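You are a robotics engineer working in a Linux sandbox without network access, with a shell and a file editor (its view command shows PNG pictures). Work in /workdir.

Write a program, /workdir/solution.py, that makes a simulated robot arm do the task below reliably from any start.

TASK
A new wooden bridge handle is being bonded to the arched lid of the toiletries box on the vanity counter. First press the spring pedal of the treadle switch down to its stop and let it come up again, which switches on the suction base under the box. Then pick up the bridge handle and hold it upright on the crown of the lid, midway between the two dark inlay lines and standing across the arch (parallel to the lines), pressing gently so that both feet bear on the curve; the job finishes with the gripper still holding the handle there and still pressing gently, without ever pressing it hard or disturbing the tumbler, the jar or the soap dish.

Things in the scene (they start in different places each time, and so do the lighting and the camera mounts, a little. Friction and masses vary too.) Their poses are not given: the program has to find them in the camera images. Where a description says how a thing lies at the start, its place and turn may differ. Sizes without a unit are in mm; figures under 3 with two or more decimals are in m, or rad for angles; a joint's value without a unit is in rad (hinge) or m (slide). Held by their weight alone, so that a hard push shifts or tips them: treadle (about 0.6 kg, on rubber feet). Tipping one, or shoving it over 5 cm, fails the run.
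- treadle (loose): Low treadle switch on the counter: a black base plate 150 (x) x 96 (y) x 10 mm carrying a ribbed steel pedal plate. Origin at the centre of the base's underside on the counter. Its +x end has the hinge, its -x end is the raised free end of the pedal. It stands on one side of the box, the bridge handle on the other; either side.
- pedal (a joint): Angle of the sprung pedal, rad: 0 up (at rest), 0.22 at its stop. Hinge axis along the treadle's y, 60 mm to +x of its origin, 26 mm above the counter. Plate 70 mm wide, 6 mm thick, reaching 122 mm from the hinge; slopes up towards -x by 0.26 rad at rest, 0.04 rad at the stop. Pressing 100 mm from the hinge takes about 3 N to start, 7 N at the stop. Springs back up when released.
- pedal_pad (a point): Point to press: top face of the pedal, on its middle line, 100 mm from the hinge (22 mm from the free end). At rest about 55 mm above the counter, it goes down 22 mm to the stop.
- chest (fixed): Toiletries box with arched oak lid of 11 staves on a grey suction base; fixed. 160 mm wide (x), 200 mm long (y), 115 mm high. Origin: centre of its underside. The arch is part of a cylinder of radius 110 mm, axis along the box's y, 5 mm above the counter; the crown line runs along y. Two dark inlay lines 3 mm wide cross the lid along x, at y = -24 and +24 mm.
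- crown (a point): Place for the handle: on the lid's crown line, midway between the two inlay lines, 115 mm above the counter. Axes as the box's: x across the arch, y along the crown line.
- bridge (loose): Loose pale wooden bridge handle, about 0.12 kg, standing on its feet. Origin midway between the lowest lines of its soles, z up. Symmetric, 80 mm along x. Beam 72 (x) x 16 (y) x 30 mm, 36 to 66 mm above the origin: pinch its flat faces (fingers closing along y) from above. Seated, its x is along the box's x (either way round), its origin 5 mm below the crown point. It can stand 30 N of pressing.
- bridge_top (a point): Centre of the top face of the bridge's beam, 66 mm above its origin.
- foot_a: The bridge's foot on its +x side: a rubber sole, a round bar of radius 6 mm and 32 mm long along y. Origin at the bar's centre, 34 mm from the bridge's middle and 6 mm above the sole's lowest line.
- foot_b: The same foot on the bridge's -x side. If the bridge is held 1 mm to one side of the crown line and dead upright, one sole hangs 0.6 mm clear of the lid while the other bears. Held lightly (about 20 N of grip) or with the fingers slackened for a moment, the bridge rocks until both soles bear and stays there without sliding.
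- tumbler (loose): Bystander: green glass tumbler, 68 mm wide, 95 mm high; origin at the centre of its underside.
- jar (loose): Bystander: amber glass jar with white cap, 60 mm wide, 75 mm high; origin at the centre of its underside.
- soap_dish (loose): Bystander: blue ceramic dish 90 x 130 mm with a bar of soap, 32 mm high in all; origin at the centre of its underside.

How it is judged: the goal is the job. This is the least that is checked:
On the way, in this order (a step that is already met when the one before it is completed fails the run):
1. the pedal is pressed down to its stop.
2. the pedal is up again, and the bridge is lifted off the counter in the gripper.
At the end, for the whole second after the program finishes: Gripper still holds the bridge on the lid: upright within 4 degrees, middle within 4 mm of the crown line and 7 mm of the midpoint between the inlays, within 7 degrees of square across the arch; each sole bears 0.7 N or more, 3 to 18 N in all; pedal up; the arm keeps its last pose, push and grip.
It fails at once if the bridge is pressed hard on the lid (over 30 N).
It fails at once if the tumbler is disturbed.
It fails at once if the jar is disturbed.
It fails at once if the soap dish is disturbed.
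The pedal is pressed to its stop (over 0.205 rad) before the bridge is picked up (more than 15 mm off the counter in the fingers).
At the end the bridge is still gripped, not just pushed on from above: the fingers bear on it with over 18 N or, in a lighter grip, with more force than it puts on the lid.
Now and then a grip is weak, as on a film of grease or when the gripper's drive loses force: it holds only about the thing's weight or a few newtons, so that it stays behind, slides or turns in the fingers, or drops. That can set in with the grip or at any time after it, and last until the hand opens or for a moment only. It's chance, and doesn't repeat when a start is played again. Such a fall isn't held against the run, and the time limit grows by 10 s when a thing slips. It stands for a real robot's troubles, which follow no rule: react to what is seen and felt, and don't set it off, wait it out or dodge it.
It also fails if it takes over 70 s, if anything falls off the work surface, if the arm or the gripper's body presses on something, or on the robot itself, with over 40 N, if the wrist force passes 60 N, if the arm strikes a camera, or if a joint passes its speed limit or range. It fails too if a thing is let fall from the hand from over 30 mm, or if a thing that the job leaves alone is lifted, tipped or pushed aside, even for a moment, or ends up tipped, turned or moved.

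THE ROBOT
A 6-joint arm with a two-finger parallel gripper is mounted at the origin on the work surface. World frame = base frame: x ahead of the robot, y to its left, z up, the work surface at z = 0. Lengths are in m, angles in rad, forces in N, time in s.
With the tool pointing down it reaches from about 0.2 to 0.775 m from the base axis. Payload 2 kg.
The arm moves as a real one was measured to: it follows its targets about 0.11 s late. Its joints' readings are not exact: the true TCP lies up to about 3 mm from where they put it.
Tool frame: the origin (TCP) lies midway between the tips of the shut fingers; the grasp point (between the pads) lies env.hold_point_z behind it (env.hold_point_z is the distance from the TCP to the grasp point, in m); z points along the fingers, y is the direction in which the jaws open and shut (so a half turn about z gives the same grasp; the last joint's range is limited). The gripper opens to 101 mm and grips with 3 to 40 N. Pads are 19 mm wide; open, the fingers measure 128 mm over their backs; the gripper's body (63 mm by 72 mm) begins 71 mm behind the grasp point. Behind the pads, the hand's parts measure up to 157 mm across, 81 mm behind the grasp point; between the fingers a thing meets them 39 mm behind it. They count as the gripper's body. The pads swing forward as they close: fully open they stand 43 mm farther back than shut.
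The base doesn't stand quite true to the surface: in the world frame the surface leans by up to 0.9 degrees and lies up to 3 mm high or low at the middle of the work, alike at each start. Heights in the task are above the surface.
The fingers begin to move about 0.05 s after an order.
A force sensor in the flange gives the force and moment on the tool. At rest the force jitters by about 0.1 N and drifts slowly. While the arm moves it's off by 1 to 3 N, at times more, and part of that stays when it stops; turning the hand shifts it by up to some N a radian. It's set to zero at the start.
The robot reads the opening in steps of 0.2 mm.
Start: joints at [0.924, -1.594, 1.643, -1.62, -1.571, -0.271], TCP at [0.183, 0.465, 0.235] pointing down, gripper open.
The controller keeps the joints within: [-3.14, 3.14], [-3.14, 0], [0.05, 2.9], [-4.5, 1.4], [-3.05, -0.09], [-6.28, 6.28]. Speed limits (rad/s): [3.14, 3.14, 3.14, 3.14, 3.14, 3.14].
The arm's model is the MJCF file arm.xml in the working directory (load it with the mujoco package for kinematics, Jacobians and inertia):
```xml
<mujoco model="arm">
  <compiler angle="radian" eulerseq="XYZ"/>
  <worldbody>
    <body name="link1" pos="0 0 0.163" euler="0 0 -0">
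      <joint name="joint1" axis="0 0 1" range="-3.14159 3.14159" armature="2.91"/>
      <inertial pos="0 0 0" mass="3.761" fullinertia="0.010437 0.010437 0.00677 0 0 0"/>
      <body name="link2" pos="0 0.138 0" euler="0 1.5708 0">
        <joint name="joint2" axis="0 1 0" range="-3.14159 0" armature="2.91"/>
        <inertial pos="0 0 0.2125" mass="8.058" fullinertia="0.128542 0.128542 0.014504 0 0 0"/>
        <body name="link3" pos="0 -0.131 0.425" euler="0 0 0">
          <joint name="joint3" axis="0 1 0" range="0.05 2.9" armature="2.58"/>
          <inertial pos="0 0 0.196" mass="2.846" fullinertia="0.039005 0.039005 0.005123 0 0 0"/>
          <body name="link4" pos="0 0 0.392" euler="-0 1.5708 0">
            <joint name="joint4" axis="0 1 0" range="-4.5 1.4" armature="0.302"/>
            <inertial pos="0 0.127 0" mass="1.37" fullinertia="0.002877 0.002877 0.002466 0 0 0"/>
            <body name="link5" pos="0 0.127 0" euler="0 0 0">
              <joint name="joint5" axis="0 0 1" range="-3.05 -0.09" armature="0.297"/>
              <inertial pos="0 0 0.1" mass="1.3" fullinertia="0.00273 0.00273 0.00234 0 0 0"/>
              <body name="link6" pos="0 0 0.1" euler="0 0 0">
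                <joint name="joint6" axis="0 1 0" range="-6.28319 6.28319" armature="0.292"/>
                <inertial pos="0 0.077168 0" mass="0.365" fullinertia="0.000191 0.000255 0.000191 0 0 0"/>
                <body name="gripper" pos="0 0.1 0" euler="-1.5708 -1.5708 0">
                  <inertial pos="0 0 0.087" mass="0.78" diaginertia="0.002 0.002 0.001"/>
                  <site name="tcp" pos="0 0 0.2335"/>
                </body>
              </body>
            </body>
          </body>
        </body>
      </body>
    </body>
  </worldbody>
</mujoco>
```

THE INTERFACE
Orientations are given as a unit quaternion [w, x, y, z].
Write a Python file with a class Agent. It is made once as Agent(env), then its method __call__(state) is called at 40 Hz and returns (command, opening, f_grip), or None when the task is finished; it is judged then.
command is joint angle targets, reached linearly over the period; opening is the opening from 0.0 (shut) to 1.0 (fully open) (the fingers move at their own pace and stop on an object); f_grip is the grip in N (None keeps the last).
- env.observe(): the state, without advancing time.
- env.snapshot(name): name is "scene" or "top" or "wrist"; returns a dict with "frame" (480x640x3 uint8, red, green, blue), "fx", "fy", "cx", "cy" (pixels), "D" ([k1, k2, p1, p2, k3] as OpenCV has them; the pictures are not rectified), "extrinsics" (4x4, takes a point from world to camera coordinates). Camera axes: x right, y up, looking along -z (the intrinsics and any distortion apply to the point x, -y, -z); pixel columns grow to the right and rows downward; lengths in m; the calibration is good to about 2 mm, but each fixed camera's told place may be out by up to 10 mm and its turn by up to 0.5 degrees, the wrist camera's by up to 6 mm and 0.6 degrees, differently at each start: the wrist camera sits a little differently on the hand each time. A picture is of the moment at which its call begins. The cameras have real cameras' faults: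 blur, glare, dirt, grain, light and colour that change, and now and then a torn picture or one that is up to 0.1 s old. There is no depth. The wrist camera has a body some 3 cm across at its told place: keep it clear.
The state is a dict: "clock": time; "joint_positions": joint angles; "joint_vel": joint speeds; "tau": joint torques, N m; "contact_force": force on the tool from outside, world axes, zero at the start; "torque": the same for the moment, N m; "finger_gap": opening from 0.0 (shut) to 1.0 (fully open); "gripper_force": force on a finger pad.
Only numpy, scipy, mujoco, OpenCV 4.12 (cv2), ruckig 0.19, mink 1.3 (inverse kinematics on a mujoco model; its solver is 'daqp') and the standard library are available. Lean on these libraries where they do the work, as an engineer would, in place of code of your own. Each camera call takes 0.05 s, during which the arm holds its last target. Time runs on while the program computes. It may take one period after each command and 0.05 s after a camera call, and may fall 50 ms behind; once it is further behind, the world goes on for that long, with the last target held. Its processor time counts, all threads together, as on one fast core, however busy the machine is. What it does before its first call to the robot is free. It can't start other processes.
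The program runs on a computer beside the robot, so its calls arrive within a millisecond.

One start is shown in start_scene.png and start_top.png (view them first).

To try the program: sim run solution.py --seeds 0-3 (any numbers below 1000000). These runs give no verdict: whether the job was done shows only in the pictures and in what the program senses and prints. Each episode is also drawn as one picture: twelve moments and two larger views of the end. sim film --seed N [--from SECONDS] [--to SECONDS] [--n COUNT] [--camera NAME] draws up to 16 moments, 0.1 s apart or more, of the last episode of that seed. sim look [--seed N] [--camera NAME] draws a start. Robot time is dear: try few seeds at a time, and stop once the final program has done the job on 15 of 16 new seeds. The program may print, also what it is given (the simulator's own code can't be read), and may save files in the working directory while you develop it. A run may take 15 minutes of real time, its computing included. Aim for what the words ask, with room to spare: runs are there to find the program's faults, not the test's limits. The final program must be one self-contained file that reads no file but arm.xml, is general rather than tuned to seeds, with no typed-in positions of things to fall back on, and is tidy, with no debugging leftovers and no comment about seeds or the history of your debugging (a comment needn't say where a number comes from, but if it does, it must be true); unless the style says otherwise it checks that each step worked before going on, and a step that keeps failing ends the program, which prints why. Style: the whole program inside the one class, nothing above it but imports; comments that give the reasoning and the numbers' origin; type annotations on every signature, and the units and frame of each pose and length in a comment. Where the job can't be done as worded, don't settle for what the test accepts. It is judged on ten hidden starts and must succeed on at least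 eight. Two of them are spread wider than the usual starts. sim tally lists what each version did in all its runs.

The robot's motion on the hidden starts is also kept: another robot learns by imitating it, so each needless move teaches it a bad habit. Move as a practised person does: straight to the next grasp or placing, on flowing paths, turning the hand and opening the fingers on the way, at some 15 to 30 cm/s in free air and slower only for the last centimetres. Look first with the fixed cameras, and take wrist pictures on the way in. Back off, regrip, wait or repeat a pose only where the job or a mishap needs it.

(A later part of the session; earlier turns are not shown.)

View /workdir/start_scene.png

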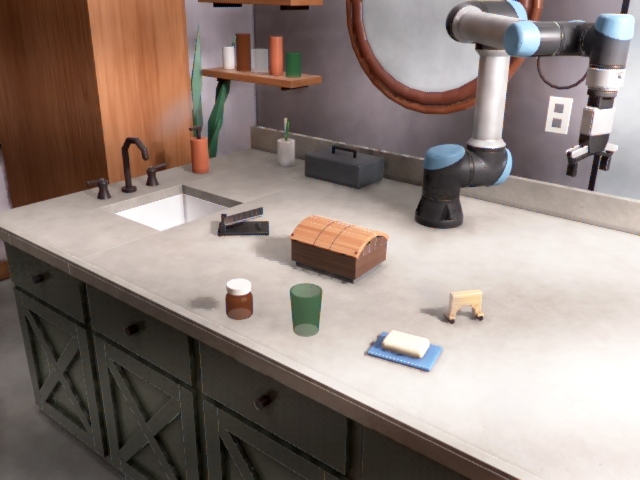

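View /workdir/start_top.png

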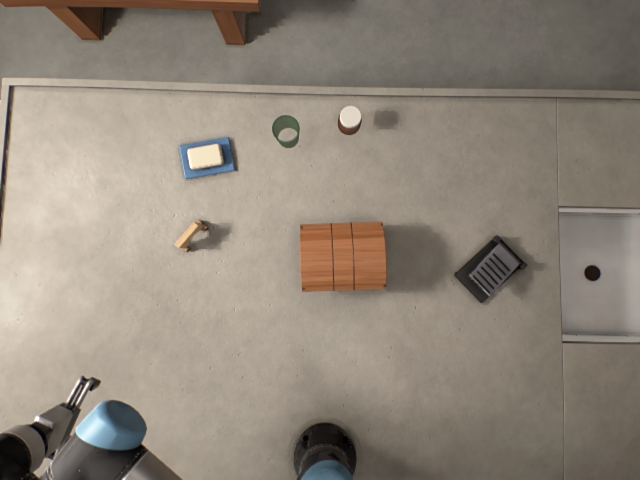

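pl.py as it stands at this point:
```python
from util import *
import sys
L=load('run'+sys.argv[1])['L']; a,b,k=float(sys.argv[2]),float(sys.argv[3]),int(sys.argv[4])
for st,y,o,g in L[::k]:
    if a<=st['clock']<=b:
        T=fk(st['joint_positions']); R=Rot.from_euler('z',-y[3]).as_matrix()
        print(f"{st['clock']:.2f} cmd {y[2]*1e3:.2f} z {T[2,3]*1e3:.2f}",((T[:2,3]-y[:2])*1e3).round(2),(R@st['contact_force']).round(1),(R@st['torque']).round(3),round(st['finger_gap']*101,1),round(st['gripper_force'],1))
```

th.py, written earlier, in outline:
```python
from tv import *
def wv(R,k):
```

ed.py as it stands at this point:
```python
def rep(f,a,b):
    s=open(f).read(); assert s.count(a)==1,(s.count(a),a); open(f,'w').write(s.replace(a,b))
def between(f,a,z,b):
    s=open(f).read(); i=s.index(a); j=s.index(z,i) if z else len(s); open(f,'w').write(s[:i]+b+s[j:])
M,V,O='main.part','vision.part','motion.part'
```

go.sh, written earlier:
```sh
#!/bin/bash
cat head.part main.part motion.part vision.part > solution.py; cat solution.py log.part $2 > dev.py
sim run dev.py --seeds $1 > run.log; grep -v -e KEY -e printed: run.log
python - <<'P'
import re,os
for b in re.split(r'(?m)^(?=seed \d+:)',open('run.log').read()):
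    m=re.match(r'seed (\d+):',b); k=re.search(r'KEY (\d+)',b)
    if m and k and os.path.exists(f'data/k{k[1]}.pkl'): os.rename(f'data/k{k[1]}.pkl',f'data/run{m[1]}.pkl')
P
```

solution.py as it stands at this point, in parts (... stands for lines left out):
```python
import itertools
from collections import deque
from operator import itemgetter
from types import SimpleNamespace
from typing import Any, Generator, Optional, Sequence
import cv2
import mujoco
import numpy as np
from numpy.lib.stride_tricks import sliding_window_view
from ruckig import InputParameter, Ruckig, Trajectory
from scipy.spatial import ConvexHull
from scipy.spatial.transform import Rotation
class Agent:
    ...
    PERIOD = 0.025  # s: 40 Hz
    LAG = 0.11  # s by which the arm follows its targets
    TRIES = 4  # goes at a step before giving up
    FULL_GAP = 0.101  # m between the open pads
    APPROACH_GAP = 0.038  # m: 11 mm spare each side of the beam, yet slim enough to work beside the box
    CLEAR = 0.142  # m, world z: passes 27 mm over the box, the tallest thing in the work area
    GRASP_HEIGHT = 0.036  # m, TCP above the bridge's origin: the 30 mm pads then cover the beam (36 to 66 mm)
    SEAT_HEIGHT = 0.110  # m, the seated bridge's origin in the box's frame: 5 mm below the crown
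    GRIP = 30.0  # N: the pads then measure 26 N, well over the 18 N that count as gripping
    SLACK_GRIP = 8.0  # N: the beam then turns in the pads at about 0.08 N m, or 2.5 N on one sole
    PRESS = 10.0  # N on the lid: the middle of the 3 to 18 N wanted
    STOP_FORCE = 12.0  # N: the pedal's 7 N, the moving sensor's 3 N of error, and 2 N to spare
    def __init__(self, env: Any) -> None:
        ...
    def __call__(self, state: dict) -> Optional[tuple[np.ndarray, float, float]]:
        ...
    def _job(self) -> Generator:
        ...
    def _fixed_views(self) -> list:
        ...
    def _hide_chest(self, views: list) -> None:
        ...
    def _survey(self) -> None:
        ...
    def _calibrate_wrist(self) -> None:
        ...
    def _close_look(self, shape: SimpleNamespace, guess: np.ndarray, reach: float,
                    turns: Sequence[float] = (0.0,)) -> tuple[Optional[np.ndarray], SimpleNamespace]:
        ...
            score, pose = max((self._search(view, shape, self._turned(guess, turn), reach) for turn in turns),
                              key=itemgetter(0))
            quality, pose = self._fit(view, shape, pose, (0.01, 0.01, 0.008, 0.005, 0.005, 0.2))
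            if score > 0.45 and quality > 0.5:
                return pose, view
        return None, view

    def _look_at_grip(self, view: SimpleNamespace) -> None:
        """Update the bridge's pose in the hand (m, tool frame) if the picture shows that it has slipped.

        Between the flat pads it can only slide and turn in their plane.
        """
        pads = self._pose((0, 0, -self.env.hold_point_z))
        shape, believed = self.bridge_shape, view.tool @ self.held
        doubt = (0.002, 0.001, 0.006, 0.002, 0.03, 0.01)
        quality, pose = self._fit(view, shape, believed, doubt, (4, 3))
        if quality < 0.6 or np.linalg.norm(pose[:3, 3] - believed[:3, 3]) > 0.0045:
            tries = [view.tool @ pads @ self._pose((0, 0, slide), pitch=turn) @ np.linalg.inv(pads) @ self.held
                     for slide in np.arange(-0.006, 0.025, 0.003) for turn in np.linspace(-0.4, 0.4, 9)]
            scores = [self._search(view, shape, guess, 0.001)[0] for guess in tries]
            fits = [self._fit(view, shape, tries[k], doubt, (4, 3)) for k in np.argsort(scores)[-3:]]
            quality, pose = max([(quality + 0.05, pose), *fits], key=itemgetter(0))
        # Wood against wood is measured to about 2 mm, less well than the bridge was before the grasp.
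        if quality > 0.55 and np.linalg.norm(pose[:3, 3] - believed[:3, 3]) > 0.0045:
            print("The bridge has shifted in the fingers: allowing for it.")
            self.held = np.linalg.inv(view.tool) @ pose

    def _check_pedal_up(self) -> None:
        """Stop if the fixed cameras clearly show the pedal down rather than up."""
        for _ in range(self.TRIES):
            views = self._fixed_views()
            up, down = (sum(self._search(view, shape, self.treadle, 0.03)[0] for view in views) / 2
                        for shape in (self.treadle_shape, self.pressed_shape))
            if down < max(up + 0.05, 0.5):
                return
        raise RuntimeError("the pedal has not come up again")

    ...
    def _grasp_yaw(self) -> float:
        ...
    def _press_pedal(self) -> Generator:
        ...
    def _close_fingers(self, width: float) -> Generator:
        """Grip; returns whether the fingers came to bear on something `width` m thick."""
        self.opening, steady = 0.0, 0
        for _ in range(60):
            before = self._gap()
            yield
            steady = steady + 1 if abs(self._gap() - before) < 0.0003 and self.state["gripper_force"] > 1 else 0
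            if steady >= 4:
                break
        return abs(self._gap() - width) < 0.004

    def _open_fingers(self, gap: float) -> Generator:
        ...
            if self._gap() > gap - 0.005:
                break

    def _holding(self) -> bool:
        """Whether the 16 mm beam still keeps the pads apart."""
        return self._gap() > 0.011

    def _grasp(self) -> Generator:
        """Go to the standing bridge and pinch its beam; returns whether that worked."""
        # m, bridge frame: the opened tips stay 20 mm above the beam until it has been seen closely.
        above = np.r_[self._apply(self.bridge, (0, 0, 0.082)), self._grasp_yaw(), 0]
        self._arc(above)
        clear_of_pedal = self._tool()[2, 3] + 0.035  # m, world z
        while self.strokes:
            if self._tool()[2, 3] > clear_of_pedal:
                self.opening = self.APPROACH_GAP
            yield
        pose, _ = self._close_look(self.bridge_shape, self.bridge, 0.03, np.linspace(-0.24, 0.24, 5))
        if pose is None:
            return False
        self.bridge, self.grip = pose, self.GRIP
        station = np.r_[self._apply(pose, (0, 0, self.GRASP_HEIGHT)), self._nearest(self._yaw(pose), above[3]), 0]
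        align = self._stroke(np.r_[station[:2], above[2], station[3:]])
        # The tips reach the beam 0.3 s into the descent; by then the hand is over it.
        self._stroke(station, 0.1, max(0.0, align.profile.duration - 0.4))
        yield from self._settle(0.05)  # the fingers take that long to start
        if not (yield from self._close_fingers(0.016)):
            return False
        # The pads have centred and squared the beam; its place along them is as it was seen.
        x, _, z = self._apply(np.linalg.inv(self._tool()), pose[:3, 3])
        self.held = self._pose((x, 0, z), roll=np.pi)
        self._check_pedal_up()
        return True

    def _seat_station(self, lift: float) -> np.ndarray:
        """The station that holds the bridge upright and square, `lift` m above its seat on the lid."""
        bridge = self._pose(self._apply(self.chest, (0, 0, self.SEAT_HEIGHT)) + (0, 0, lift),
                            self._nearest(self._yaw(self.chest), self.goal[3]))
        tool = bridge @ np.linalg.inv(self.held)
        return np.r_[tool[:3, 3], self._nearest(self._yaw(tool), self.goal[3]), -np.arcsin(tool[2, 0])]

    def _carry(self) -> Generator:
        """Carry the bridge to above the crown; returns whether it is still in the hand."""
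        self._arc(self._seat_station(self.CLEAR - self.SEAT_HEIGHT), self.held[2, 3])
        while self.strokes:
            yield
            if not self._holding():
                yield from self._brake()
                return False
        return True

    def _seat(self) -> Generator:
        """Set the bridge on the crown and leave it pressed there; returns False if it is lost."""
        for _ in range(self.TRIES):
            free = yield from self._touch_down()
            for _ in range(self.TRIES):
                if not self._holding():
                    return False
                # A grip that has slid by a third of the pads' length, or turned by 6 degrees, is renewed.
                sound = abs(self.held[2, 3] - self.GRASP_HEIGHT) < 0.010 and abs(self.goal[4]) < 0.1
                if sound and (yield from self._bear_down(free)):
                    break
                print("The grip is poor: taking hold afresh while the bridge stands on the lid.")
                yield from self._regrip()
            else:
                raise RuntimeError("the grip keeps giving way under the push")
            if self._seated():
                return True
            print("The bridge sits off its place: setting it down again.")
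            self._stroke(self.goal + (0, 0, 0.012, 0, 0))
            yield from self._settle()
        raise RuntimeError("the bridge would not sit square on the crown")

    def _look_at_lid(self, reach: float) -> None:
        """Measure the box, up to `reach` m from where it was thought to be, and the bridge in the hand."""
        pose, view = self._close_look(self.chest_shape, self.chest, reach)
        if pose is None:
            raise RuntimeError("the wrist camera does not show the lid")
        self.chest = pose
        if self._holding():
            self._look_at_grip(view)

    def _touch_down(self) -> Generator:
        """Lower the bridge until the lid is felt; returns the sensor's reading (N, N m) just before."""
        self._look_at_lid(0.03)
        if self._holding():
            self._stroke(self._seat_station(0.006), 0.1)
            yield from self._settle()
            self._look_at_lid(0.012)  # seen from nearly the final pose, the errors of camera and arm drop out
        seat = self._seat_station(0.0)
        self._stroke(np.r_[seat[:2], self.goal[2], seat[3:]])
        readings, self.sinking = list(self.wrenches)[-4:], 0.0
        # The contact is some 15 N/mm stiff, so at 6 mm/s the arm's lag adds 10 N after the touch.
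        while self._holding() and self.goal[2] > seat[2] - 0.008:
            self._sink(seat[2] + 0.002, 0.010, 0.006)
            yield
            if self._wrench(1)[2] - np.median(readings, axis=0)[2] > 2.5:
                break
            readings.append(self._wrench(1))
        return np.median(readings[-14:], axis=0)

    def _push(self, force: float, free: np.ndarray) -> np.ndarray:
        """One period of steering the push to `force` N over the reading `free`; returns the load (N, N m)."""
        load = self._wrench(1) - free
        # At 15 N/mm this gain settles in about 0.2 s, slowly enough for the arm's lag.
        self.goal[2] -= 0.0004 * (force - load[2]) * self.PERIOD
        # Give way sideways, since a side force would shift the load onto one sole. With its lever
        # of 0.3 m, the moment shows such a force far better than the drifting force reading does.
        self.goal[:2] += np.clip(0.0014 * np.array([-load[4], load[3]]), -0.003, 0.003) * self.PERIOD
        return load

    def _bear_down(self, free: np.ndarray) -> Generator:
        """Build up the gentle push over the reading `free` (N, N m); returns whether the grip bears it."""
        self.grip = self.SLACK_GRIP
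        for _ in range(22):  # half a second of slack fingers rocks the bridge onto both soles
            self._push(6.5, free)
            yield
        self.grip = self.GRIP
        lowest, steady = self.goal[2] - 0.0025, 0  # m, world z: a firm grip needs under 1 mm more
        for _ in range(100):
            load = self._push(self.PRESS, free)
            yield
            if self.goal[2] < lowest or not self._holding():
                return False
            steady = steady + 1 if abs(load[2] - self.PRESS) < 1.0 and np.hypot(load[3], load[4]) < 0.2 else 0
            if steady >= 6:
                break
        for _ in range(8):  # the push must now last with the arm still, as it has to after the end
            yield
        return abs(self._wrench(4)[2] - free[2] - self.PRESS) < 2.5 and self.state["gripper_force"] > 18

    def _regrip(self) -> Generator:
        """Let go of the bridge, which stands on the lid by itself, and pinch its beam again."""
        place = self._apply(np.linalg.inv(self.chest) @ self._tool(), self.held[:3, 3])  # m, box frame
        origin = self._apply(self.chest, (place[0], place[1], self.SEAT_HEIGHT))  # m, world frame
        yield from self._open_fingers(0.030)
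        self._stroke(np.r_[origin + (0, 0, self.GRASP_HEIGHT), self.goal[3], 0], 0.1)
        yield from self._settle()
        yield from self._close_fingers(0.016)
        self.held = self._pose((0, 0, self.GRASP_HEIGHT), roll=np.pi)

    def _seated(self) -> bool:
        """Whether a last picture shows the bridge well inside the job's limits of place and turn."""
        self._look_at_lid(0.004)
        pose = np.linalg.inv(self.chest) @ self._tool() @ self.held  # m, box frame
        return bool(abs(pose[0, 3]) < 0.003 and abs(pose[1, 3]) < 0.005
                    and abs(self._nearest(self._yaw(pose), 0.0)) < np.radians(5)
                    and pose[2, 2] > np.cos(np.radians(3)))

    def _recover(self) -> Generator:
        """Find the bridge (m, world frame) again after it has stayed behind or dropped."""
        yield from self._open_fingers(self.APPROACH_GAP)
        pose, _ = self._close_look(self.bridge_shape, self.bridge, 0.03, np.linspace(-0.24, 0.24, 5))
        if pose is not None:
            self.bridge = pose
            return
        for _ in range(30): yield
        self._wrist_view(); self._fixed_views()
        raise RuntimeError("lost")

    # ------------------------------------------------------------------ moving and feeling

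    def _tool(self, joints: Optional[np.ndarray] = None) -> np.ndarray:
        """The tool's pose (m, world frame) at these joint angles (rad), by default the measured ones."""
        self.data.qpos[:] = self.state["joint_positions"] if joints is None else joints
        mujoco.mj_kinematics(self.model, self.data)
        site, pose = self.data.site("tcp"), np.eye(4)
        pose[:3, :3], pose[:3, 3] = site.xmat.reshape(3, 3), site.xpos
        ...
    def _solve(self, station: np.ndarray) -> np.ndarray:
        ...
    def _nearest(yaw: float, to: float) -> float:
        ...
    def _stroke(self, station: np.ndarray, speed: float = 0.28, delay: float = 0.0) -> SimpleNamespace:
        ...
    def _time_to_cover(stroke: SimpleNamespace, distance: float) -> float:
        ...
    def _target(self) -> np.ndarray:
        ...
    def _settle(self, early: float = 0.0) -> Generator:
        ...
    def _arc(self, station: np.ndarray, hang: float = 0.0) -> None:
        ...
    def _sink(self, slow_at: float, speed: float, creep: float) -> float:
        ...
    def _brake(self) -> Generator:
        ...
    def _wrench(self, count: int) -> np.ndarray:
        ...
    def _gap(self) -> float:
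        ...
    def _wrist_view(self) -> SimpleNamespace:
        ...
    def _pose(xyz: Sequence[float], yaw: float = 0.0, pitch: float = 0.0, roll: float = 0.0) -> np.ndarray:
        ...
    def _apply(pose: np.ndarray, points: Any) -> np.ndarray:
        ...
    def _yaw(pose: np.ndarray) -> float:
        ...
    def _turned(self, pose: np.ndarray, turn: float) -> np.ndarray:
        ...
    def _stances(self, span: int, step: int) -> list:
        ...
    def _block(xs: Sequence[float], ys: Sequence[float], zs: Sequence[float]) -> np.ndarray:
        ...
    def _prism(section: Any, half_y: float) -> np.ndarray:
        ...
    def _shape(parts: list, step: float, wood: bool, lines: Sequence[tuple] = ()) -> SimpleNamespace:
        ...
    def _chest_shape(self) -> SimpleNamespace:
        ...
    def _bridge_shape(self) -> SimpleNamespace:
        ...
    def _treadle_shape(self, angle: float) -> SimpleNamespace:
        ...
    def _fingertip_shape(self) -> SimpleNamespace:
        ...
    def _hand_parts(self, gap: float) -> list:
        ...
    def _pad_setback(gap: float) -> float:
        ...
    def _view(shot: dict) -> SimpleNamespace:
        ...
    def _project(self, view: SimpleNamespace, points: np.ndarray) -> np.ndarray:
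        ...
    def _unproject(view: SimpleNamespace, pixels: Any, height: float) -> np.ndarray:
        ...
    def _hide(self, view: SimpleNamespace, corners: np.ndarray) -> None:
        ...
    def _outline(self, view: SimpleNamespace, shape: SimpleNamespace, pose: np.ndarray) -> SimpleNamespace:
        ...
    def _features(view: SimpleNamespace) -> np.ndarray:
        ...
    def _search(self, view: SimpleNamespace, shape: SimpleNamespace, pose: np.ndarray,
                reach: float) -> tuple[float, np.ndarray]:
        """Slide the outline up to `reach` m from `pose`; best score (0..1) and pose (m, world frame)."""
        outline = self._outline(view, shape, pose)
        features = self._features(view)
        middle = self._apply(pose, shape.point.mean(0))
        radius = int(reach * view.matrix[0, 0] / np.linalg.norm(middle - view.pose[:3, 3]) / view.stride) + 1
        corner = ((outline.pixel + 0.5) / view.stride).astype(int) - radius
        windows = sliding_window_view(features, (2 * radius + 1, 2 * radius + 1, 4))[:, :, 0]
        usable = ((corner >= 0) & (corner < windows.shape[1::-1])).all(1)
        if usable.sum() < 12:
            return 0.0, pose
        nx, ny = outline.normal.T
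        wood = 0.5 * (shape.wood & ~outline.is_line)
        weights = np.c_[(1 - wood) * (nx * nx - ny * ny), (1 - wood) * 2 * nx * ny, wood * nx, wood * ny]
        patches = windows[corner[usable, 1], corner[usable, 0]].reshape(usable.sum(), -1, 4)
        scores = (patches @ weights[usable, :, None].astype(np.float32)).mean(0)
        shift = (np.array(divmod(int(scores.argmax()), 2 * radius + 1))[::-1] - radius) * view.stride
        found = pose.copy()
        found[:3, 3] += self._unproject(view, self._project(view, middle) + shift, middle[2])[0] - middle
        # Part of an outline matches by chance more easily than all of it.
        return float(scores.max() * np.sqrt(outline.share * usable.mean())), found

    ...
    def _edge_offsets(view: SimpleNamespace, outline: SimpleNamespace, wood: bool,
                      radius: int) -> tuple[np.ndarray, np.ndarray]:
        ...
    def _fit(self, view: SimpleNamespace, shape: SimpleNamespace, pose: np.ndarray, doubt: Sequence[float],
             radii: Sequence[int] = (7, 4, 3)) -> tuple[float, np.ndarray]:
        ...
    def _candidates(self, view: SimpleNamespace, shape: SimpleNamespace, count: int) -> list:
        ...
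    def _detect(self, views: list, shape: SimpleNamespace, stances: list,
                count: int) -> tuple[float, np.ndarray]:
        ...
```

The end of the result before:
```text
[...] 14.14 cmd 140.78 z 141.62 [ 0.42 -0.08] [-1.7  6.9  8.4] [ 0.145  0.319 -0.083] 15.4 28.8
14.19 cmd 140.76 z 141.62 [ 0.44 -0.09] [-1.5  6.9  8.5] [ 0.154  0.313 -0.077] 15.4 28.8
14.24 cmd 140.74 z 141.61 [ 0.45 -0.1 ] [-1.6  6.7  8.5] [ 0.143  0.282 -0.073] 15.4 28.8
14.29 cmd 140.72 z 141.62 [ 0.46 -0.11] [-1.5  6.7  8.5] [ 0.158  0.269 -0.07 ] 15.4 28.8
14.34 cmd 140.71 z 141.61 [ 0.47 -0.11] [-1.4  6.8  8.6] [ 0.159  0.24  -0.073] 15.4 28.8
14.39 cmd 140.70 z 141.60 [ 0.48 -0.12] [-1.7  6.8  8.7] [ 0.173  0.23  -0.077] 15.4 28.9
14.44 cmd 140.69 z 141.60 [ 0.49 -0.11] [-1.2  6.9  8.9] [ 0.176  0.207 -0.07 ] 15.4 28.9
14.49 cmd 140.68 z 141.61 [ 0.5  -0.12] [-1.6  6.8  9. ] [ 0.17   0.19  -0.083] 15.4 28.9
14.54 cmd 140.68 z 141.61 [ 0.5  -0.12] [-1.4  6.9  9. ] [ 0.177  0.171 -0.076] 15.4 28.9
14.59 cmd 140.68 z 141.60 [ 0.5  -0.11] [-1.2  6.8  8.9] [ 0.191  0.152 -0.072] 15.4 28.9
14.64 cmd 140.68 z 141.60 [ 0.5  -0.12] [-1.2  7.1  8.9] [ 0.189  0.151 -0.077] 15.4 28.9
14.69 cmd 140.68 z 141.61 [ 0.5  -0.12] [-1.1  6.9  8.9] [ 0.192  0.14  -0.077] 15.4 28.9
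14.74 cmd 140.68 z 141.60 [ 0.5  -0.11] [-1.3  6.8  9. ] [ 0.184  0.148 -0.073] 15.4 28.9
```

```bash
cd /workdir; python pl.py 5 15.2 24 4; echo; python pl.py 12 7.8 9.2 3; cat > ws.py <<'E'
from th import *
ims=[]
for n in sys.argv[1:]:
    R=load(f'run{n}')
    for k,(c,s,st) in enumerate(R['shots']):
        if c=='wrist' and k>3:
            im=cv2.resize(np.clip(s['frame']*(150/np.median(s['frame'])),0,255).astype('u1')[110:410,200:390],None,fx=1.5,fy=1.5); cv2.putText(im,f"{n}: {st['clock']:.1f}",(5,20),0,.6,(0,0,255),2); ims.append(im)
sheet(ims,6)
E
python ws.py 5 12
```

View /workdir/pics/w.png

```text
15.23 cmd 145.71 z 146.90 [-0.06  0.02] [ 4.2 -1.1 -0.5] [-0.058 -0.265 -0.117] 15.7 12.4
15.33 cmd 144.88 z 145.91 [-0.05  0.02] [ 4.7 -0.8 -1.2] [-0.061 -0.3   -0.131] 15.7 12.4
15.43 cmd 144.28 z 145.02 [-0.07  0.02] [ 5.  -0.7 -1. ] [-0.053 -0.309 -0.144] 15.7 12.4
15.53 cmd 143.68 z 144.36 [-0.07  0.02] [ 4.5 -0.8 -1. ] [-0.061 -0.307 -0.137] 15.7 12.4
15.63 cmd 143.08 z 143.77 [-0.05  0.01] [ 4.7 -1.  -1.2] [-0.06  -0.302 -0.137] 15.7 12.4
15.73 cmd 142.48 z 143.16 [-0.06  0.03] [ 4.9 -1.1 -1. ] [-0.063 -0.298 -0.134] 15.7 12.4
15.83 cmd 141.88 z 142.57 [-0.05  0.01] [ 4.9 -1.   0.4] [-0.033 -0.254 -0.141] 15.7 12.4
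15.93 cmd 141.28 z 142.13 [ 0.04 -0.  ] [ 4.3 -0.8  1.4] [-0.02  -0.257 -0.134] 15.7 12.1
16.03 cmd 140.68 z 141.55 [ 0.07 -0.  ] [ 4.6 -0.6  1.3] [-0.019 -0.287 -0.132] 15.7 12.1
16.13 cmd 140.08 z 140.96 [ 0.07 -0.02] [ 4.8 -1.   1.3] [-0.037 -0.292 -0.133] 15.7 12.1
16.23 cmd 139.48 z 140.35 [ 0.07 -0.01] [ 4.7 -0.7  1.1] [-0.046 -0.299 -0.139] 15.7 12.1
16.33 cmd 138.88 z 139.76 [ 0.07 -0.01] [ 4.9 -1.1  1.2] [-0.051 -0.318 -0.14 ] 15.7 12.1
16.43 cmd 138.28 z 139.16 [ 0.07 -0.01] [ 5.5 -1.1  0.9] [-0.046 -0.318 -0.143] 15.7 12.1
16.53 cmd 137.68 z 138.56 [ 0.07 -0.02] [ 5.2 -1.1  1.3] [-0.061 -0.335 -0.146] 15.7 12.1
16.63 cmd 137.08 z 137.96 [ 0.07 -0.02] [ 4.8 -0.9  1.4] [-0.039 -0.315 -0.158] 15.7 12.1
16.73 cmd 136.48 z 137.36 [ 0.08 -0.02] [ 5.1 -0.9  1.5] [-0.043 -0.314 -0.146] 15.7 12.1
16.83 cmd 135.88 z 136.76 [ 0.07 -0.02] [ 4.7 -1.2  1.8] [-0.055 -0.287 -0.141] 15.7 12.1
16.93 cmd 135.28 z 136.16 [ 0.07 -0.02] [ 4.8 -1.1  2.1] [-0.05  -0.281 -0.129] 15.7 12.1
17.03 cmd 135.02 z 135.68 [ 0.14 -0.04] [ 2.9 -0.9  6.8] [-0.028  0.327 -0.135] 15.7 12.1
17.13 cmd 135.03 z 135.64 [ 0.29 -0.07] [ 1.9 -1.   8.7] [-0.032  0.604 -0.128] 15.8 11.9
17.23 cmd 135.03 z 135.65 [ 0.36 -0.09] [ 2.9 -1.   8.1] [-0.022  0.344 -0.133] 15.8 11.9
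17.33 cmd 135.02 z 135.64 [ 0.39 -0.11] [ 3.8 -0.8  7.6] [-0.014  0.081 -0.134] 15.7 11.9
17.43 cmd 134.99 z 135.65 [ 0.4  -0.11] [ 4.1 -0.9  7.5] [-0.012 -0.054 -0.132] 15.7 11.9
17.53 cmd 134.92 z 135.64 [ 0.42 -0.12] [ 4.3 -0.9  7.4] [-0.013 -0.119 -0.132] 15.7 11.8
17.63 cmd 134.81 z 135.70 [ 0.48 -0.13] [ 3.6 -1.   9.4] [-0.009  0.072 -0.132] 15.4 27.4
17.73 cmd 134.74 z 135.68 [ 0.53 -0.15] [ 3.6 -0.9 10.3] [-0.009  0.1   -0.13 ] 15.4 27.6
17.83 cmd 134.69 z 135.66 [ 0.58 -0.16] [ 3.7 -0.8 10.7] [-0.014  0.067 -0.13 ] 15.4 27.6
17.93 cmd 134.65 z 135.66 [ 0.61 -0.16] [ 3.9 -1.2 10.9] [-0.019  0.017 -0.126] 15.4 27.7
18.03 cmd 134.63 z 135.65 [ 0.64 -0.18] [ 4.  -0.9 11.3] [-0.02  -0.047 -0.13 ] 15.4 27.7
18.13 cmd 134.61 z 135.66 [ 0.66 -0.2 ] [ 4.3 -1.  11.1] [-0.02  -0.11  -0.134] 15.4 27.7
18.23 cmd 134.59 z 135.65 [ 0.67 -0.2 ] [ 4.2 -1.1 11.3] [-0.029 -0.153 -0.126] 15.4 27.7
18.33 cmd 134.59 z 135.65 [ 0.67 -0.2 ] [ 4.4 -0.9 11.4] [-0.017 -0.173 -0.128] 15.4 27.8
18.43 cmd 134.59 z 135.65 [ 0.67 -0.19] [ 4.6 -0.9 11.6] [-0.025 -0.179 -0.128] 15.4 27.8
18.63 cmd 134.94 z 135.66 [ 0.67 -0.19] [ 4.3 -0.8 11.5] [-0.025 -0.183 -0.133] 15.4 27.8
18.73 cmd 138.51 z 135.80 [ 0.56 -0.16] [ 6.9 -1.2  4.1] [-0.057 -0.898 -0.129] 15.4 26.9
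18.83 cmd 143.91 z 137.56 [-0.14  0.05] [ 4.5 -1.  -1.5] [-0.072 -0.285 -0.133] 15.4 26.1
18.93 cmd 146.48 z 142.25 [-0.06  0.01] [ 4.7 -0.6 -1. ] [-0.07  -0.306 -0.133] 15.4 26.1
19.03 cmd 146.59 z 145.58 [ 0.04 -0.01] [ 4.7 -0.7 -0.8] [-0.072 -0.308 -0.128] 15.4 26.1
19.18 cmd 146.83 z 146.48 [0.02 0.  ] [ 4.5 -0.7 -1.1] [-0.071 -0.294 -0.126] 15.4 26.1
19.28 cmd 147.84 z 146.63 [ 0.12 -0.03] [ 5.3 -0.8 -1.3] [-0.059 -0.366 -0.143] 15.4 26.1
19.38 cmd 149.29 z 147.38 [ 0.31 -0.07] [ 5.4 -1.1 -0.9] [-0.057 -0.3   -0.144] 15.4 26.1
19.48 cmd 150.77 z 148.68 [ 0.26 -0.03] [ 4.7 -0.5 -0.9] [-0.058 -0.145 -0.131] 15.4 26.1
19.58 cmd 152.02 z 150.17 [0.18 0.01] [ 4.  -0.9 -1. ] [-0.043 -0.01  -0.126] 15.4 26.1
19.68 cmd 152.50 z 151.47 [-0.04  0.06] [ 3.3 -0.1 -1.1] [-0.055  0.146 -0.122] 15.4 26.1
19.78 cmd 152.28 z 152.21 [-0.24  0.11] [ 3.8 -0.5 -0.7] [-0.048  0.208 -0.116] 15.4 26.1
20.03 cmd 151.28 z 152.26 [-0.36  0.13] [ 3.5 -1.3 -0.4] [-0.069  0.18  -0.103] 15.4 26.1
20.13 cmd 150.28 z 151.45 [-0.14  0.05] [ 3.5 -1.  -0.5] [-0.038  0.176 -0.112] 15.4 26.1
20.23 cmd 149.28 z 150.46 [-0.08  0.03] [ 3.5 -0.9 -0.5] [-0.048  0.186 -0.107] 15.4 26.1
20.33 cmd 148.39 z 149.47 [-0.07  0.02] [ 3.4 -1.2 -0.5] [-0.051  0.203 -0.098] 15.4 26.1
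20.43 cmd 147.79 z 148.53 [-0.09  0.02] [ 3.3 -1.2 -0.6] [-0.064  0.194 -0.102] 15.4 26.1
20.53 cmd 147.19 z 147.86 [-0.08  0.02] [ 3.5 -1.2 -0.3] [-0.059  0.177 -0.112] 15.4 26.1
20.63 cmd 146.59 z 147.25 [-0.07  0.03] [ 3.6 -1.1 -0.4] [-0.064  0.173 -0.114] 15.4 26.1
20.73 cmd 145.99 z 146.65 [-0.07  0.03] [ 3.5 -1.5 -0.3] [-0.052  0.187 -0.106] 15.4 26.1
20.83 cmd 145.39 z 146.05 [-0.08  0.02] [ 3.3 -1.2 -0. ] [-0.056  0.191 -0.101] 15.4 26.1
20.93 cmd 144.79 z 145.46 [-0.07  0.02] [ 3.6 -1.1  0. ] [-0.062  0.192 -0.099] 15.4 26.1
21.03 cmd 144.19 z 144.85 [-0.07  0.03] [ 3.5 -1.2  0.2] [-0.053  0.184 -0.101] 15.4 26.1
21.13 cmd 143.59 z 144.26 [-0.07  0.02] [ 3.9 -1.5  0.1] [-0.059  0.176 -0.115] 15.4 26.1
21.23 cmd 142.99 z 143.65 [-0.07  0.01] [ 4.2 -1.2  1. ] [-0.042  0.065 -0.113] 15.4 26.2
21.33 cmd 142.99 z 143.37 [ 0.08 -0.01] [ 4.2 -0.7  1.4] [-0.044  0.09  -0.115] 17.4 0.0
21.43 cmd 142.99 z 143.02 [-0.01  0.01] [ 3.7 -1.   1.1] [-0.036  0.119 -0.119] 29.4 0.0
21.53 cmd 143.00 z 142.97 [-0.11  0.03] [ 3.5 -0.9  1. ] [-0.034  0.122 -0.124] 30.0 0.0
21.63 cmd 143.02 z 142.87 [-0.38  0.09] [ 3.3 -1.1  0.8] [-0.038  0.148 -0.121] 30.0 0.0
21.73 cmd 143.04 z 142.97 [-0.42  0.08] [ 3.2 -0.9  0.6] [-0.046  0.077 -0.104] 30.0 0.0
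21.83 cmd 143.06 z 143.05 [-0.26 -0.01] [ 5.  -0.3  0.6] [-0.046 -0.058 -0.117] 30.0 0.0
21.93 cmd 143.08 z 143.06 [-0.12 -0.03] [ 4.8 -1.   0.7] [-0.059 -0.185 -0.134] 30.0 0.0
22.03 cmd 143.08 z 143.06 [ 0.14 -0.1 ] [ 5.  -1.6  0.7] [-0.078 -0.331 -0.126] 30.0 0.0
22.13 cmd 143.08 z 143.06 [ 0.2 -0.1] [ 4.7 -0.6 -0.1] [-0.039 -0.308 -0.138] 30.0 0.0
22.23 cmd 143.08 z 143.01 [ 0.08 -0.04] [ 4.7 -0.7 -0.3] [-0.041 -0.31  -0.135] 21.7 0.0
22.33 cmd 143.08 z 143.18 [0.07 0.  ] [ 4.2 -0.3  1.5] [-0.004 -0.174 -0.15 ] 15.4 26.7
22.43 cmd 142.96 z 143.15 [0.01 0.  ] [ 4.7 -0.5 -0.3] [-0.032 -0.327 -0.142] 15.8 9.2
22.53 cmd 142.75 z 143.07 [-0.03  0.  ] [ 3.9 -0.7  2.1] [-0.024 -0.081 -0.139] 15.8 9.6
22.63 cmd 142.63 z 143.03 [ 0.02 -0.01] [ 3.  -0.8  4.3] [-0.011  0.286 -0.14 ] 15.8 9.9
22.73 cmd 142.57 z 143.00 [ 0.08 -0.02] [ 2.3 -0.8  5.7] [-0.025  0.5   -0.129] 15.8 10.0
22.83 cmd 142.55 z 142.98 [ 0.11 -0.03] [ 2.1 -0.8  6.1] [-0.026  0.501 -0.136] 15.8 10.1
22.93 cmd 142.52 z 142.98 [ 0.14 -0.04] [ 2.3 -0.7  6.1] [-0.034  0.439 -0.149] 15.8 10.1
23.03 cmd 142.40 z 143.06 [ 0.2  -0.05] [ 2.  -0.6  7.6] [-0.018  0.58  -0.151] 15.4 28.0
23.13 cmd 142.32 z 143.04 [ 0.25 -0.07] [ 1.9 -0.5  8.5] [-0.021  0.603 -0.146] 15.4 28.1
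23.23 cmd 142.27 z 143.02 [ 0.3  -0.08] [ 1.9 -0.7  9. ] [-0.025  0.584 -0.147] 15.4 28.2
23.33 cmd 142.24 z 143.03 [ 0.33 -0.11] [ 2.2 -0.4  9.5] [-0.023  0.518 -0.142] 15.4 28.2
23.43 cmd 142.21 z 143.02 [ 0.36 -0.1 ] [ 2.6 -0.5  9.4] [-0.028  0.454 -0.143] 15.4 28.2
23.53 cmd 142.19 z 143.00 [ 0.38 -0.11] [ 2.8 -0.5  9.4] [-0.025  0.385 -0.139] 15.4 28.3
23.63 cmd 142.17 z 143.01 [ 0.39 -0.12] [ 2.7 -0.7  9.6] [-0.03   0.336 -0.143] 15.4 28.3
23.73 cmd 142.16 z 143.00 [ 0.4  -0.12] [ 2.8 -0.6  9.7] [-0.035  0.311 -0.145] 15.4 28.3
23.83 cmd 142.16 z 143.00 [ 0.39 -0.11] [ 3.  -0.5  9.8] [-0.033  0.286 -0.129] 15.4 28.3

7.81 cmd 37.57 z 49.07 [0.02 0.01] [0.9 1.9 0.4] [-0.056 -0.008  0.004] 38.1 0.0
7.88 cmd 34.53 z 42.15 [-0.03  0.03] [ 1.   0.9 -0.3] [-0.041  0.009  0.001] 38.1 0.0
7.96 cmd 33.96 z 37.20 [-0.12  0.07] [0.1 1.7 0.1] [-0.063 -0.005  0.008] 38.1 0.0
8.03 cmd 33.96 z 34.83 [-0.11  0.09] [ 0.4  1.  -0. ] [-0.052  0.003  0.009] 35.9 0.0
8.11 cmd 33.96 z 34.12 [-0.07  0.05] [0.2 1.3 0.3] [-0.055  0.003  0.006] 26.6 0.0
8.18 cmd 33.96 z 33.98 [-0.03  0.02] [0.3 1.  0.3] [-0.059  0.002 -0.003] 17.1 0.0
8.26 cmd 33.96 z 34.16 [ 0.12 -0.14] [0.3 1.3 2.6] [-0.075  0.09  -0.055] 15.4 26.8
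8.43 cmd 34.06 z 34.17 [ 0.12 -0.14] [0.2 1.3 2.8] [-0.071  0.089 -0.062] 15.4 26.8
8.51 cmd 35.59 z 34.19 [ 0.11 -0.13] [0.6 1.2 1.4] [-0.134  0.066 -0.044] 15.4 26.7
8.58 cmd 40.57 z 34.63 [-0.11  0.08] [ 0.1  1.3 -2.1] [-0.07   0.019  0.005] 15.4 26.3
8.66 cmd 50.02 z 37.30 [-0.26  0.2 ] [-0.1  1.2 -2.4] [-0.064  0.017  0.   ] 15.4 26.3
8.73 cmd 63.97 z 43.69 [-0.31  0.24] [ 0.6  2.  -2.5] [-0.081  0.013 -0.002] 15.4 26.3
8.81 cmd 82.07 z 54.40 [-0.29  0.22] [ 0.6  1.5 -2. ] [-0.079  0.007  0.009] 15.4 26.3
8.88 cmd 102.56 z 69.45 [-0.2   0.14] [ 0.2  0.1 -1.8] [-0.078  0.015 -0.001] 15.4 26.3
8.96 cmd 123.38 z 87.98 [-0.3  -0.41] [-1.5 -0.3 -2.3] [-0.079  0.02   0.006] 15.4 26.3
9.03 cmd 142.52 z 108.25 [-1.55 -2.8 ] [ 0.3  0.2 -1.4] [-0.12   0.046  0.018] 15.4 26.3
9.11 cmd 157.96 z 128.32 [-4.36 -7.68] [-0.3  0.3 -2.1] [-0.131  0.11   0.008] 15.4 26.4
9.18 cmd 168.92 z 146.13 [ -8.05 -13.85] [-0.5 -1.1 -0.9] [-0.149  0.154  0.002] 15.4 26.4
```

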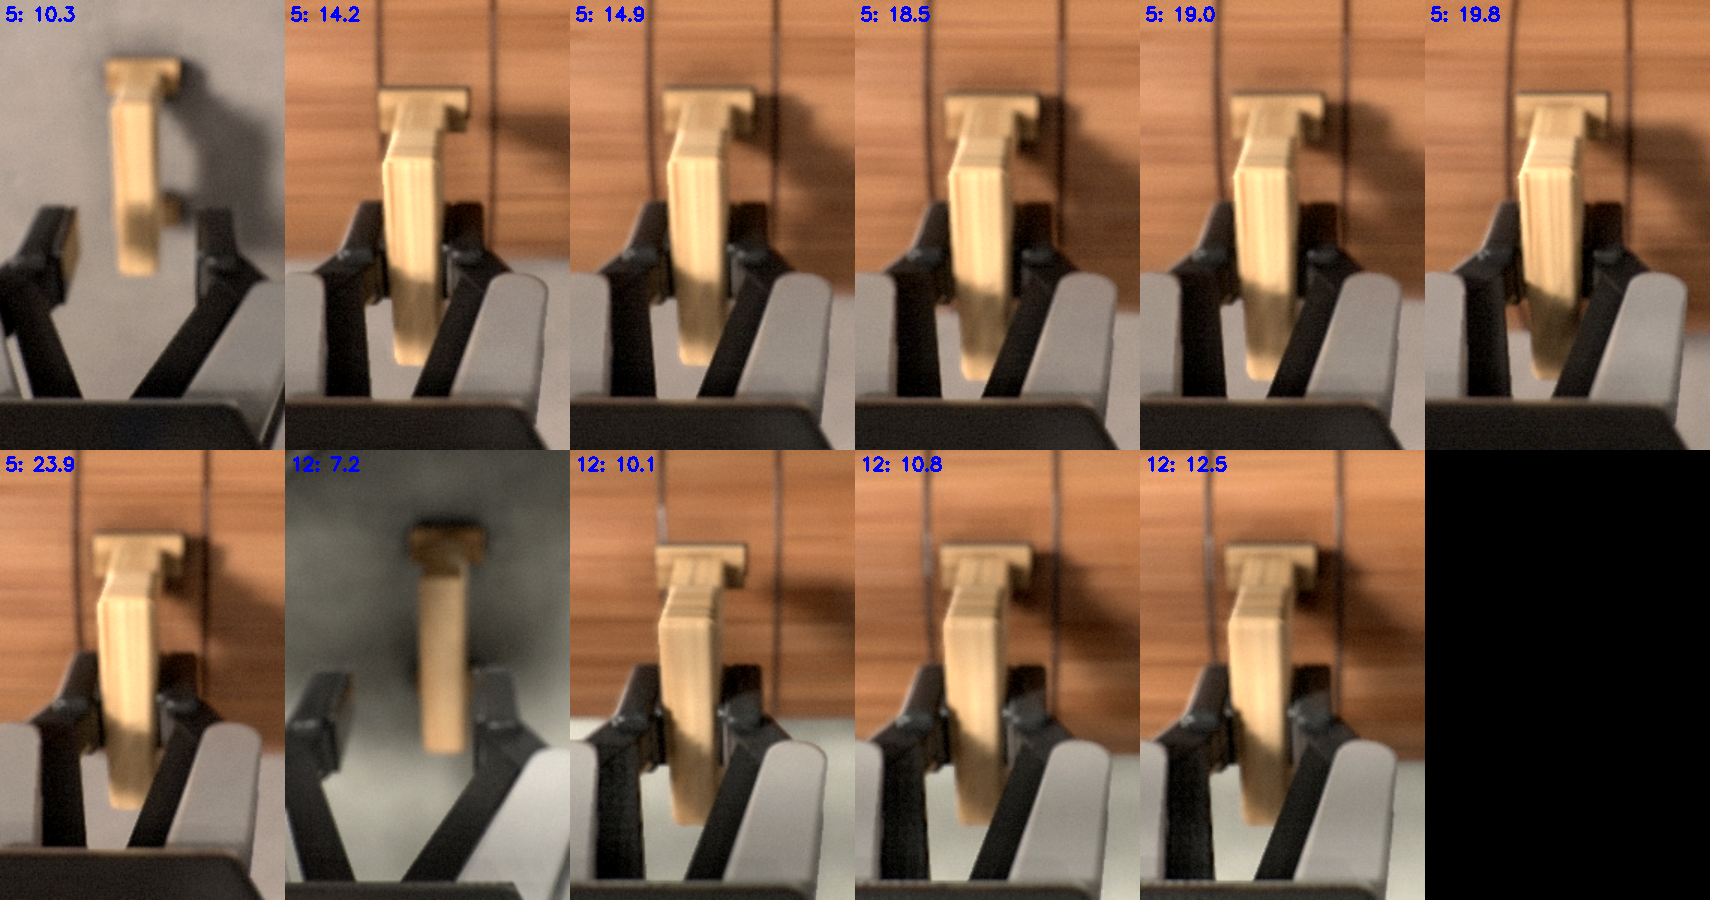

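```bash
cd /workdir; python - <<'E'
from ed import *
between(M,"    def _look_at_grip(","    def _check_pedal_up",'''    def _look_at_lid(self, reach: float) -> SimpleNamespace:
        """Measure the box, up to `reach` m from where it was thought to be; returns the picture."""
        pose, view = self._close_look(self.chest_shape, self.chest, reach)
        if pose is None:
            raise RuntimeError("the wrist camera does not show the lid")
        self.chest = pose
        return view

    def _slide_seen(self, view: SimpleNamespace) -> float:
        """How far (m, along the tool) the hanging bridge has slid down between the pads."""
        guesses = [view.tool @ self._pose((0, 0, slide)) @ self.held for slide in np.arange(0, 0.028, 0.003)]
        fits = [self._fit(view, self.bridge_shape, guess, (5e-4, 0.001, 0.004, 0.002, 0.002, 0.01), (3, 3))[1]
                for guess in guesses]
        best = fits[np.argmax([self._search(view, self.bridge_shape, pose, 0.001)[0] for pose in fits])]
        return max(0.0, (np.linalg.inv(view.tool) @ best)[2, 3] - self.held[2, 3])

    def _seated_pose(self, x: float, y: float, yaw: float) -> np.ndarray:
        """The pose (m, world frame) of the bridge with both soles on the lid, at x, y (m, box frame).

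        Off the crown it leans with the arch, whose axis lies 105 mm below its origin.
        """
        about_axis = self._pose((0, y, self.SEAT_HEIGHT - 0.105), pitch=x / 0.105)
        return self.chest @ about_axis @ self._pose((0, 0, 0.105), yaw)

''')
between(M,"    def _seat_station(","    def _push(",'''    def _seat_station(self, lift: float) -> np.ndarray:
        """The station that holds the bridge square across the arch, `lift` m above its seat."""
        yaw = self._nearest(self._yaw(self.chest), self.goal[3])
        hang = self._apply(self._pose((0, 0, 0), yaw, roll=np.pi), self.held[:3, 3])  # m, world axes
        return np.r_[self._apply(self.chest, (0, 0, self.SEAT_HEIGHT)) + (0, 0, lift) - hang, yaw, 0]

    def _carry(self) -> Generator:
        """Carry the bridge to above the crown; returns whether it is still in the hand."""
        self._arc(self._seat_station(self.CLEAR - self.SEAT_HEIGHT), self.held[2, 3])
        while self.strokes:
            yield
            if not self._holding():
                yield from self._brake()
                return False
            if not self._firm():
                self.grip = 40.0  # N: the grip has sagged, so ask for all there is
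        return True

    def _seat(self) -> Generator:
        """Set the bridge on the crown and leave it pressed there; returns False if it is lost."""
        for _ in range(self.TRIES):
            free = yield from self._touch_down()
            for _ in range(self.TRIES):
                if not self._holding():
                    return False
                if (yield from self._bear_down(free)):
                    break
                print("The grip gives way: taking hold afresh while the bridge stands on the lid.")
                free = yield from self._regrip()
            else:
                raise RuntimeError("the grip keeps giving way under the push")
            if self._well_placed():
                return True
            print("The bridge sits off its place: setting it down again.")
            self._stroke(self.goal + (0, 0, 0.008, 0, 0))
            yield from self._settle()
        raise RuntimeError("the bridge would not sit square on the crown")

    def _touch_down(self) -> Generator:
        """Lower the bridge until the lid is felt; returns the sensor's reading (N, N m) just before."""
        slide = self._slide_seen(self._look_at_lid(0.03))
        if not self._holding():
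            return None
        self._stroke(self._seat_station(slide + 0.006), 0.1)
        yield from self._settle()
        self._look_at_lid(0.012)  # seen from nearly the final pose, the errors of camera and arm drop out
        seat = self._seat_station(0.0)
        self._stroke(np.r_[seat[:2], self.goal[2], seat[3:]])
        readings, self.sinking = list(self.wrenches)[-6:], 0.0
        free = np.median(readings, axis=0)
        # The contact is some 15 N/mm stiff, so at 6 mm/s the arm's lag adds 10 N after the touch.
        while self._holding() and self.goal[2] > seat[2] - 0.006:
            self._sink(seat[2] + slide + 0.002, 0.010, 0.006)
            yield
            readings.append(self._wrench(1))
            free = np.median(readings[-20:-5], axis=0)
            # A firm grip meets the lid with a jump in force; a sliding one only with a small, lasting step.
            lasting = len(readings) > 20 and self._wrench(5)[2] - free[2] > 1.4
            if lasting or self._wrench(1)[2] - free[2] > 3.0:
                break
        return free

''')
between(M,"    def _regrip(","    def _recover(",'''    def _regrip(self) -> Generator:
        """Let go of the bridge, which stands on the lid by itself, and pinch its beam again.

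        Returns the sensor's reading (N, N m) for no push on the lid.
        """
        yield from self._open_fingers(0.030)
        self._stroke(np.r_[self.goal[:2], self._seat_station(0.0)[2], self.goal[3:]], 0.1)
        yield from self._settle(-self.LAG)
        free = self._wrench(4) - (0, 0, 1.2, 0, 0, 0)  # the bridge's 0.12 kg already rest on the lid
        yield from self._close_fingers(0.016)
        return free

    def _well_placed(self) -> bool:
        """Whether a last picture shows the bridge inside the job's limits of place and turn, with a margin."""
        view = self._look_at_lid(0.004)
        felt = np.linalg.inv(self.chest) @ view.tool @ self.held  # m, box frame
        (x, y), yaw = felt[:2, 3], self._yaw(felt)
        # The pads fix y and the turn. Only across the arch can the bridge have shifted unfelt.
        guesses = [self._seated_pose(x + shift, y, yaw) for shift in np.linspace(-0.009, 0.009, 13)]
        fits = [self._fit(view, self.bridge_shape, guess, (0.002, 0.001, 3e-4, 0.002, 0.002, 0.01), (3,))[1]
                for guess in guesses]
        scores = [self._search(view, self.bridge_shape, pose, 0.0)[0] for pose in fits]
        seen = self._apply(np.linalg.inv(self.chest), fits[np.argmax(scores)][:3, 3])[0]
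        print('SEEN', round(x*1e3,1), round(seen*1e3,1), np.round(scores,2))
        # Wood against wood is seen less well than the bridge was before the grasp, so it must be clear.
        if abs(seen - x) > 0.002 and max(scores) > scores[6] + 0.05:
            x = seen
            pads = self._apply(self._seated_pose(x, y, yaw), (0, 0, self.GRASP_HEIGHT + self.env.hold_point_z))
            self.held[0, 3] = self._apply(np.linalg.inv(view.tool), pads)[0]
        return bool(abs(x) < 0.0028 and abs(y) < 0.005 and abs(self._nearest(yaw, 0.0)) < np.radians(5))

''')
rep(M,'''< 2.5 and self.state["gripper_force"] > 18''','''< 2.5 and self._firm()''')
rep(M,'''        self.grip = self.SLACK_GRIP
''','''        if self.goal[2] > self._seat_station(0.015)[2]:  # it has slid half way out of the pads
            return False
        self.grip = self.SLACK_GRIP
''')
rep(M,'''    def _grasp(self)''','''    def _firm(self) -> bool:
        """Whether the pads press with over the 18 N that count as gripping."""
        return self.state["gripper_force"] > 18

    def _grasp(self)''')
rep(M,"        return abs(self._gap() - width) < 0.004","        return abs(self._gap() - width) < 0.004 and self._firm()")
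rep(M,"came to bear on something","came to bear firmly on something")
rep(V,"radius = int(reach * view.matrix[0, 0] / np.linalg.norm(middle - view.pose[:3, 3]) / view.stride) + 1","radius = int(np.ceil(reach * view.matrix[0, 0] / np.linalg.norm(middle - view.pose[:3, 3]) / view.stride))")
rep(M,"pose, 0.001)[0] for pose in fits","pose, 0.0)[0] for pose in fits")
rep('log.part',"if hasattr(v,'tool'):\n            n=","if hasattr(v,'tool') and d[0]>.003 and d[2]>.001:\n            n=")
open('log.part','a').write('''    def _slide_seen(s,v):
        r=super()._slide_seen(v); s.notes.append(f'slide {r*1e3:.1f}'); return r
''')
E
cat > off.py <<'E'
from th import *
ns={}; exec(''.join(open(f+'.part').read() for f in('head','main','motion','vision')),ns)
class Env:
    hold_point_z=.015
    def observe(s): return s.shot[2]
    def snapshot(s,n): return s.shot[1]
def agent(R,k):
    e=Env(); e.shot=R['shots'][k]; a=ns['Agent'](e)
    for n in('mount','chest','held','bridge','treadle'): setattr(a,n,R[n].copy())
    return a
if __name__=='__main__':
  for n in sys.argv[1:]:
    R=load(f'run{n}'); a=agent(R,6); v=a._look_at_lid(.03); t=time.process_time(); s0=a._slide_seen(v); t=time.process_time()-t; a.held[2,3]-=.012
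    print(n,'slide',round(s0*1e3,1),round(a._slide_seen(v)*1e3-12,1),round(t,3))
    a=agent(R,8 if len(R['shots'])>8 else -1); t=time.process_time(); print('  ',a._well_placed(),round(time.process_time()-t,3))
E
OMP_NUM_THREADS=1 python off.py 0 1 4 5 6 7 8 9 10 11 12 13
cat > drop.part <<'E'
    dropped=False
    def _carry(s):
        g=super()._carry(); n=0; when=None
        while True:
            try: next(g)
            except StopIteration as e: return e.value
            n+=1
            if when is None: when=int((max(k.end for k in s.strokes)-s.time)*40*FR[s.key%len(FR)])
            if n==when and not s.dropped: s.opening=.024; print('DROP',FR[s.key%len(FR)],round(s.state['clock'],1))
            if n==when+8 and not s.dropped: s.opening=0; s.dropped=True
            yield
FR=[.15,.3,.45,.6,.75,.88]
E
./go.sh 20-25 drop.part | grep -v -e drawn -e det
```

```text
seed 20: stopped at 13.13 s: the force at the wrist passed 60 N (13.13 s, 0.5 s of it while the program computed)
  peaks (forces smoothed over 0.04 s; joint_speed as a share of its limit): {'wrist_N': 70.18, 'joint_speed': 0.35}
    DROP 0.88 12.5
seed 21: ran (15.68 s, 0.46 s of it while the program computed)
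  peaks (forces smoothed over 0.04 s; joint_speed as a share of its limit): {'wrist_N': 19.03, 'joint_speed': 0.56}
    DROP 0.88 12.1
    The bridge is not in the hand: looking for it.
    Stopped: lost.
seed 22: ran (21.62 s, 0.44 s of it while the program computed)
  peaks (forces smoothed over 0.04 s; joint_speed as a share of its limit): {'wrist_N': 17.17, 'joint_speed': 0.26}
    DROP 0.15 10.9
    The bridge is not in the hand: looking for it.
    BEAR 20.3 True F [-0.7  0.6  9.7] M [0.1  0.08 0.  ] cop 19.9 moved [-0.6  0.2 -0.4] pos [  0.    0.1 107.8] grip 28.7
    SEEN 0.3 -0.0 [ 0.01 -0.01  0.02  0.02  0.06  0.12  0.12  0.05  0.01 -0.01 -0.03 -0.02 -0.04]
    Done: the bridge is held on the crown, pressing gently.
seed 23: ran (19.52 s, 0.35 s of it while the program computed)
  peaks (forces smoothed over 0.04 s; joint_speed as a share of its limit): {'wrist_N': 17.19, 'joint_speed': 0.21}
    DROP 0.3 9.5
    The bridge is not in the hand: looking for it.
    BEAR 18.2 True F [-0.  -0.1  9.6] M [-0.02  0.12  0.05] cop -11.3 moved [-0.5 -0.  -0.5] pos [  0.1  -0.  109. ] grip 29.2
    SEEN 0.2 1.1 [0.05 0.06 0.02 0.06 0.04 0.08 0.14 0.16 0.03 0.02 0.07 0.06 0.06]
    Done: the bridge is held on the crown, pressing gently.
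seed 24: ran (13.53 s, 0.53 s of it while the program computed)
  peaks (forces smoothed over 0.04 s; joint_speed as a share of its limit): {'wrist_N': 18.94, 'joint_speed': 0.24}
    DROP 0.45 10.1
    The bridge is not in the hand: looking for it.
    Stopped: lost.
seed 25: ran (13.58 s, 0.53 s of it while the program computed)
  peaks (forces smoothed over 0.04 s; joint_speed as a share of its limit): {'wrist_N': 19.64, 'joint_speed': 0.25}
    DROP 0.6 10.2
    The bridge is not in the hand: looking for it.
    Stopped: lost.
6 run
Traceback (most recent call last):
  File "/workdir/off.py", line 13, in <module>
    R=load(f'run{n}'); a=agent(R,6); v=a._look_at_lid(.03); t=time.process_time(); s0=a._slide_seen(v); t=time.process_time()-t; a.held[2,3]-=.012
                                       ~~~~~~~~~~~~~~^^^^^
  File "<string>", line 151, in _look_at_lid
RuntimeError: the wrist camera does not show the lid
```

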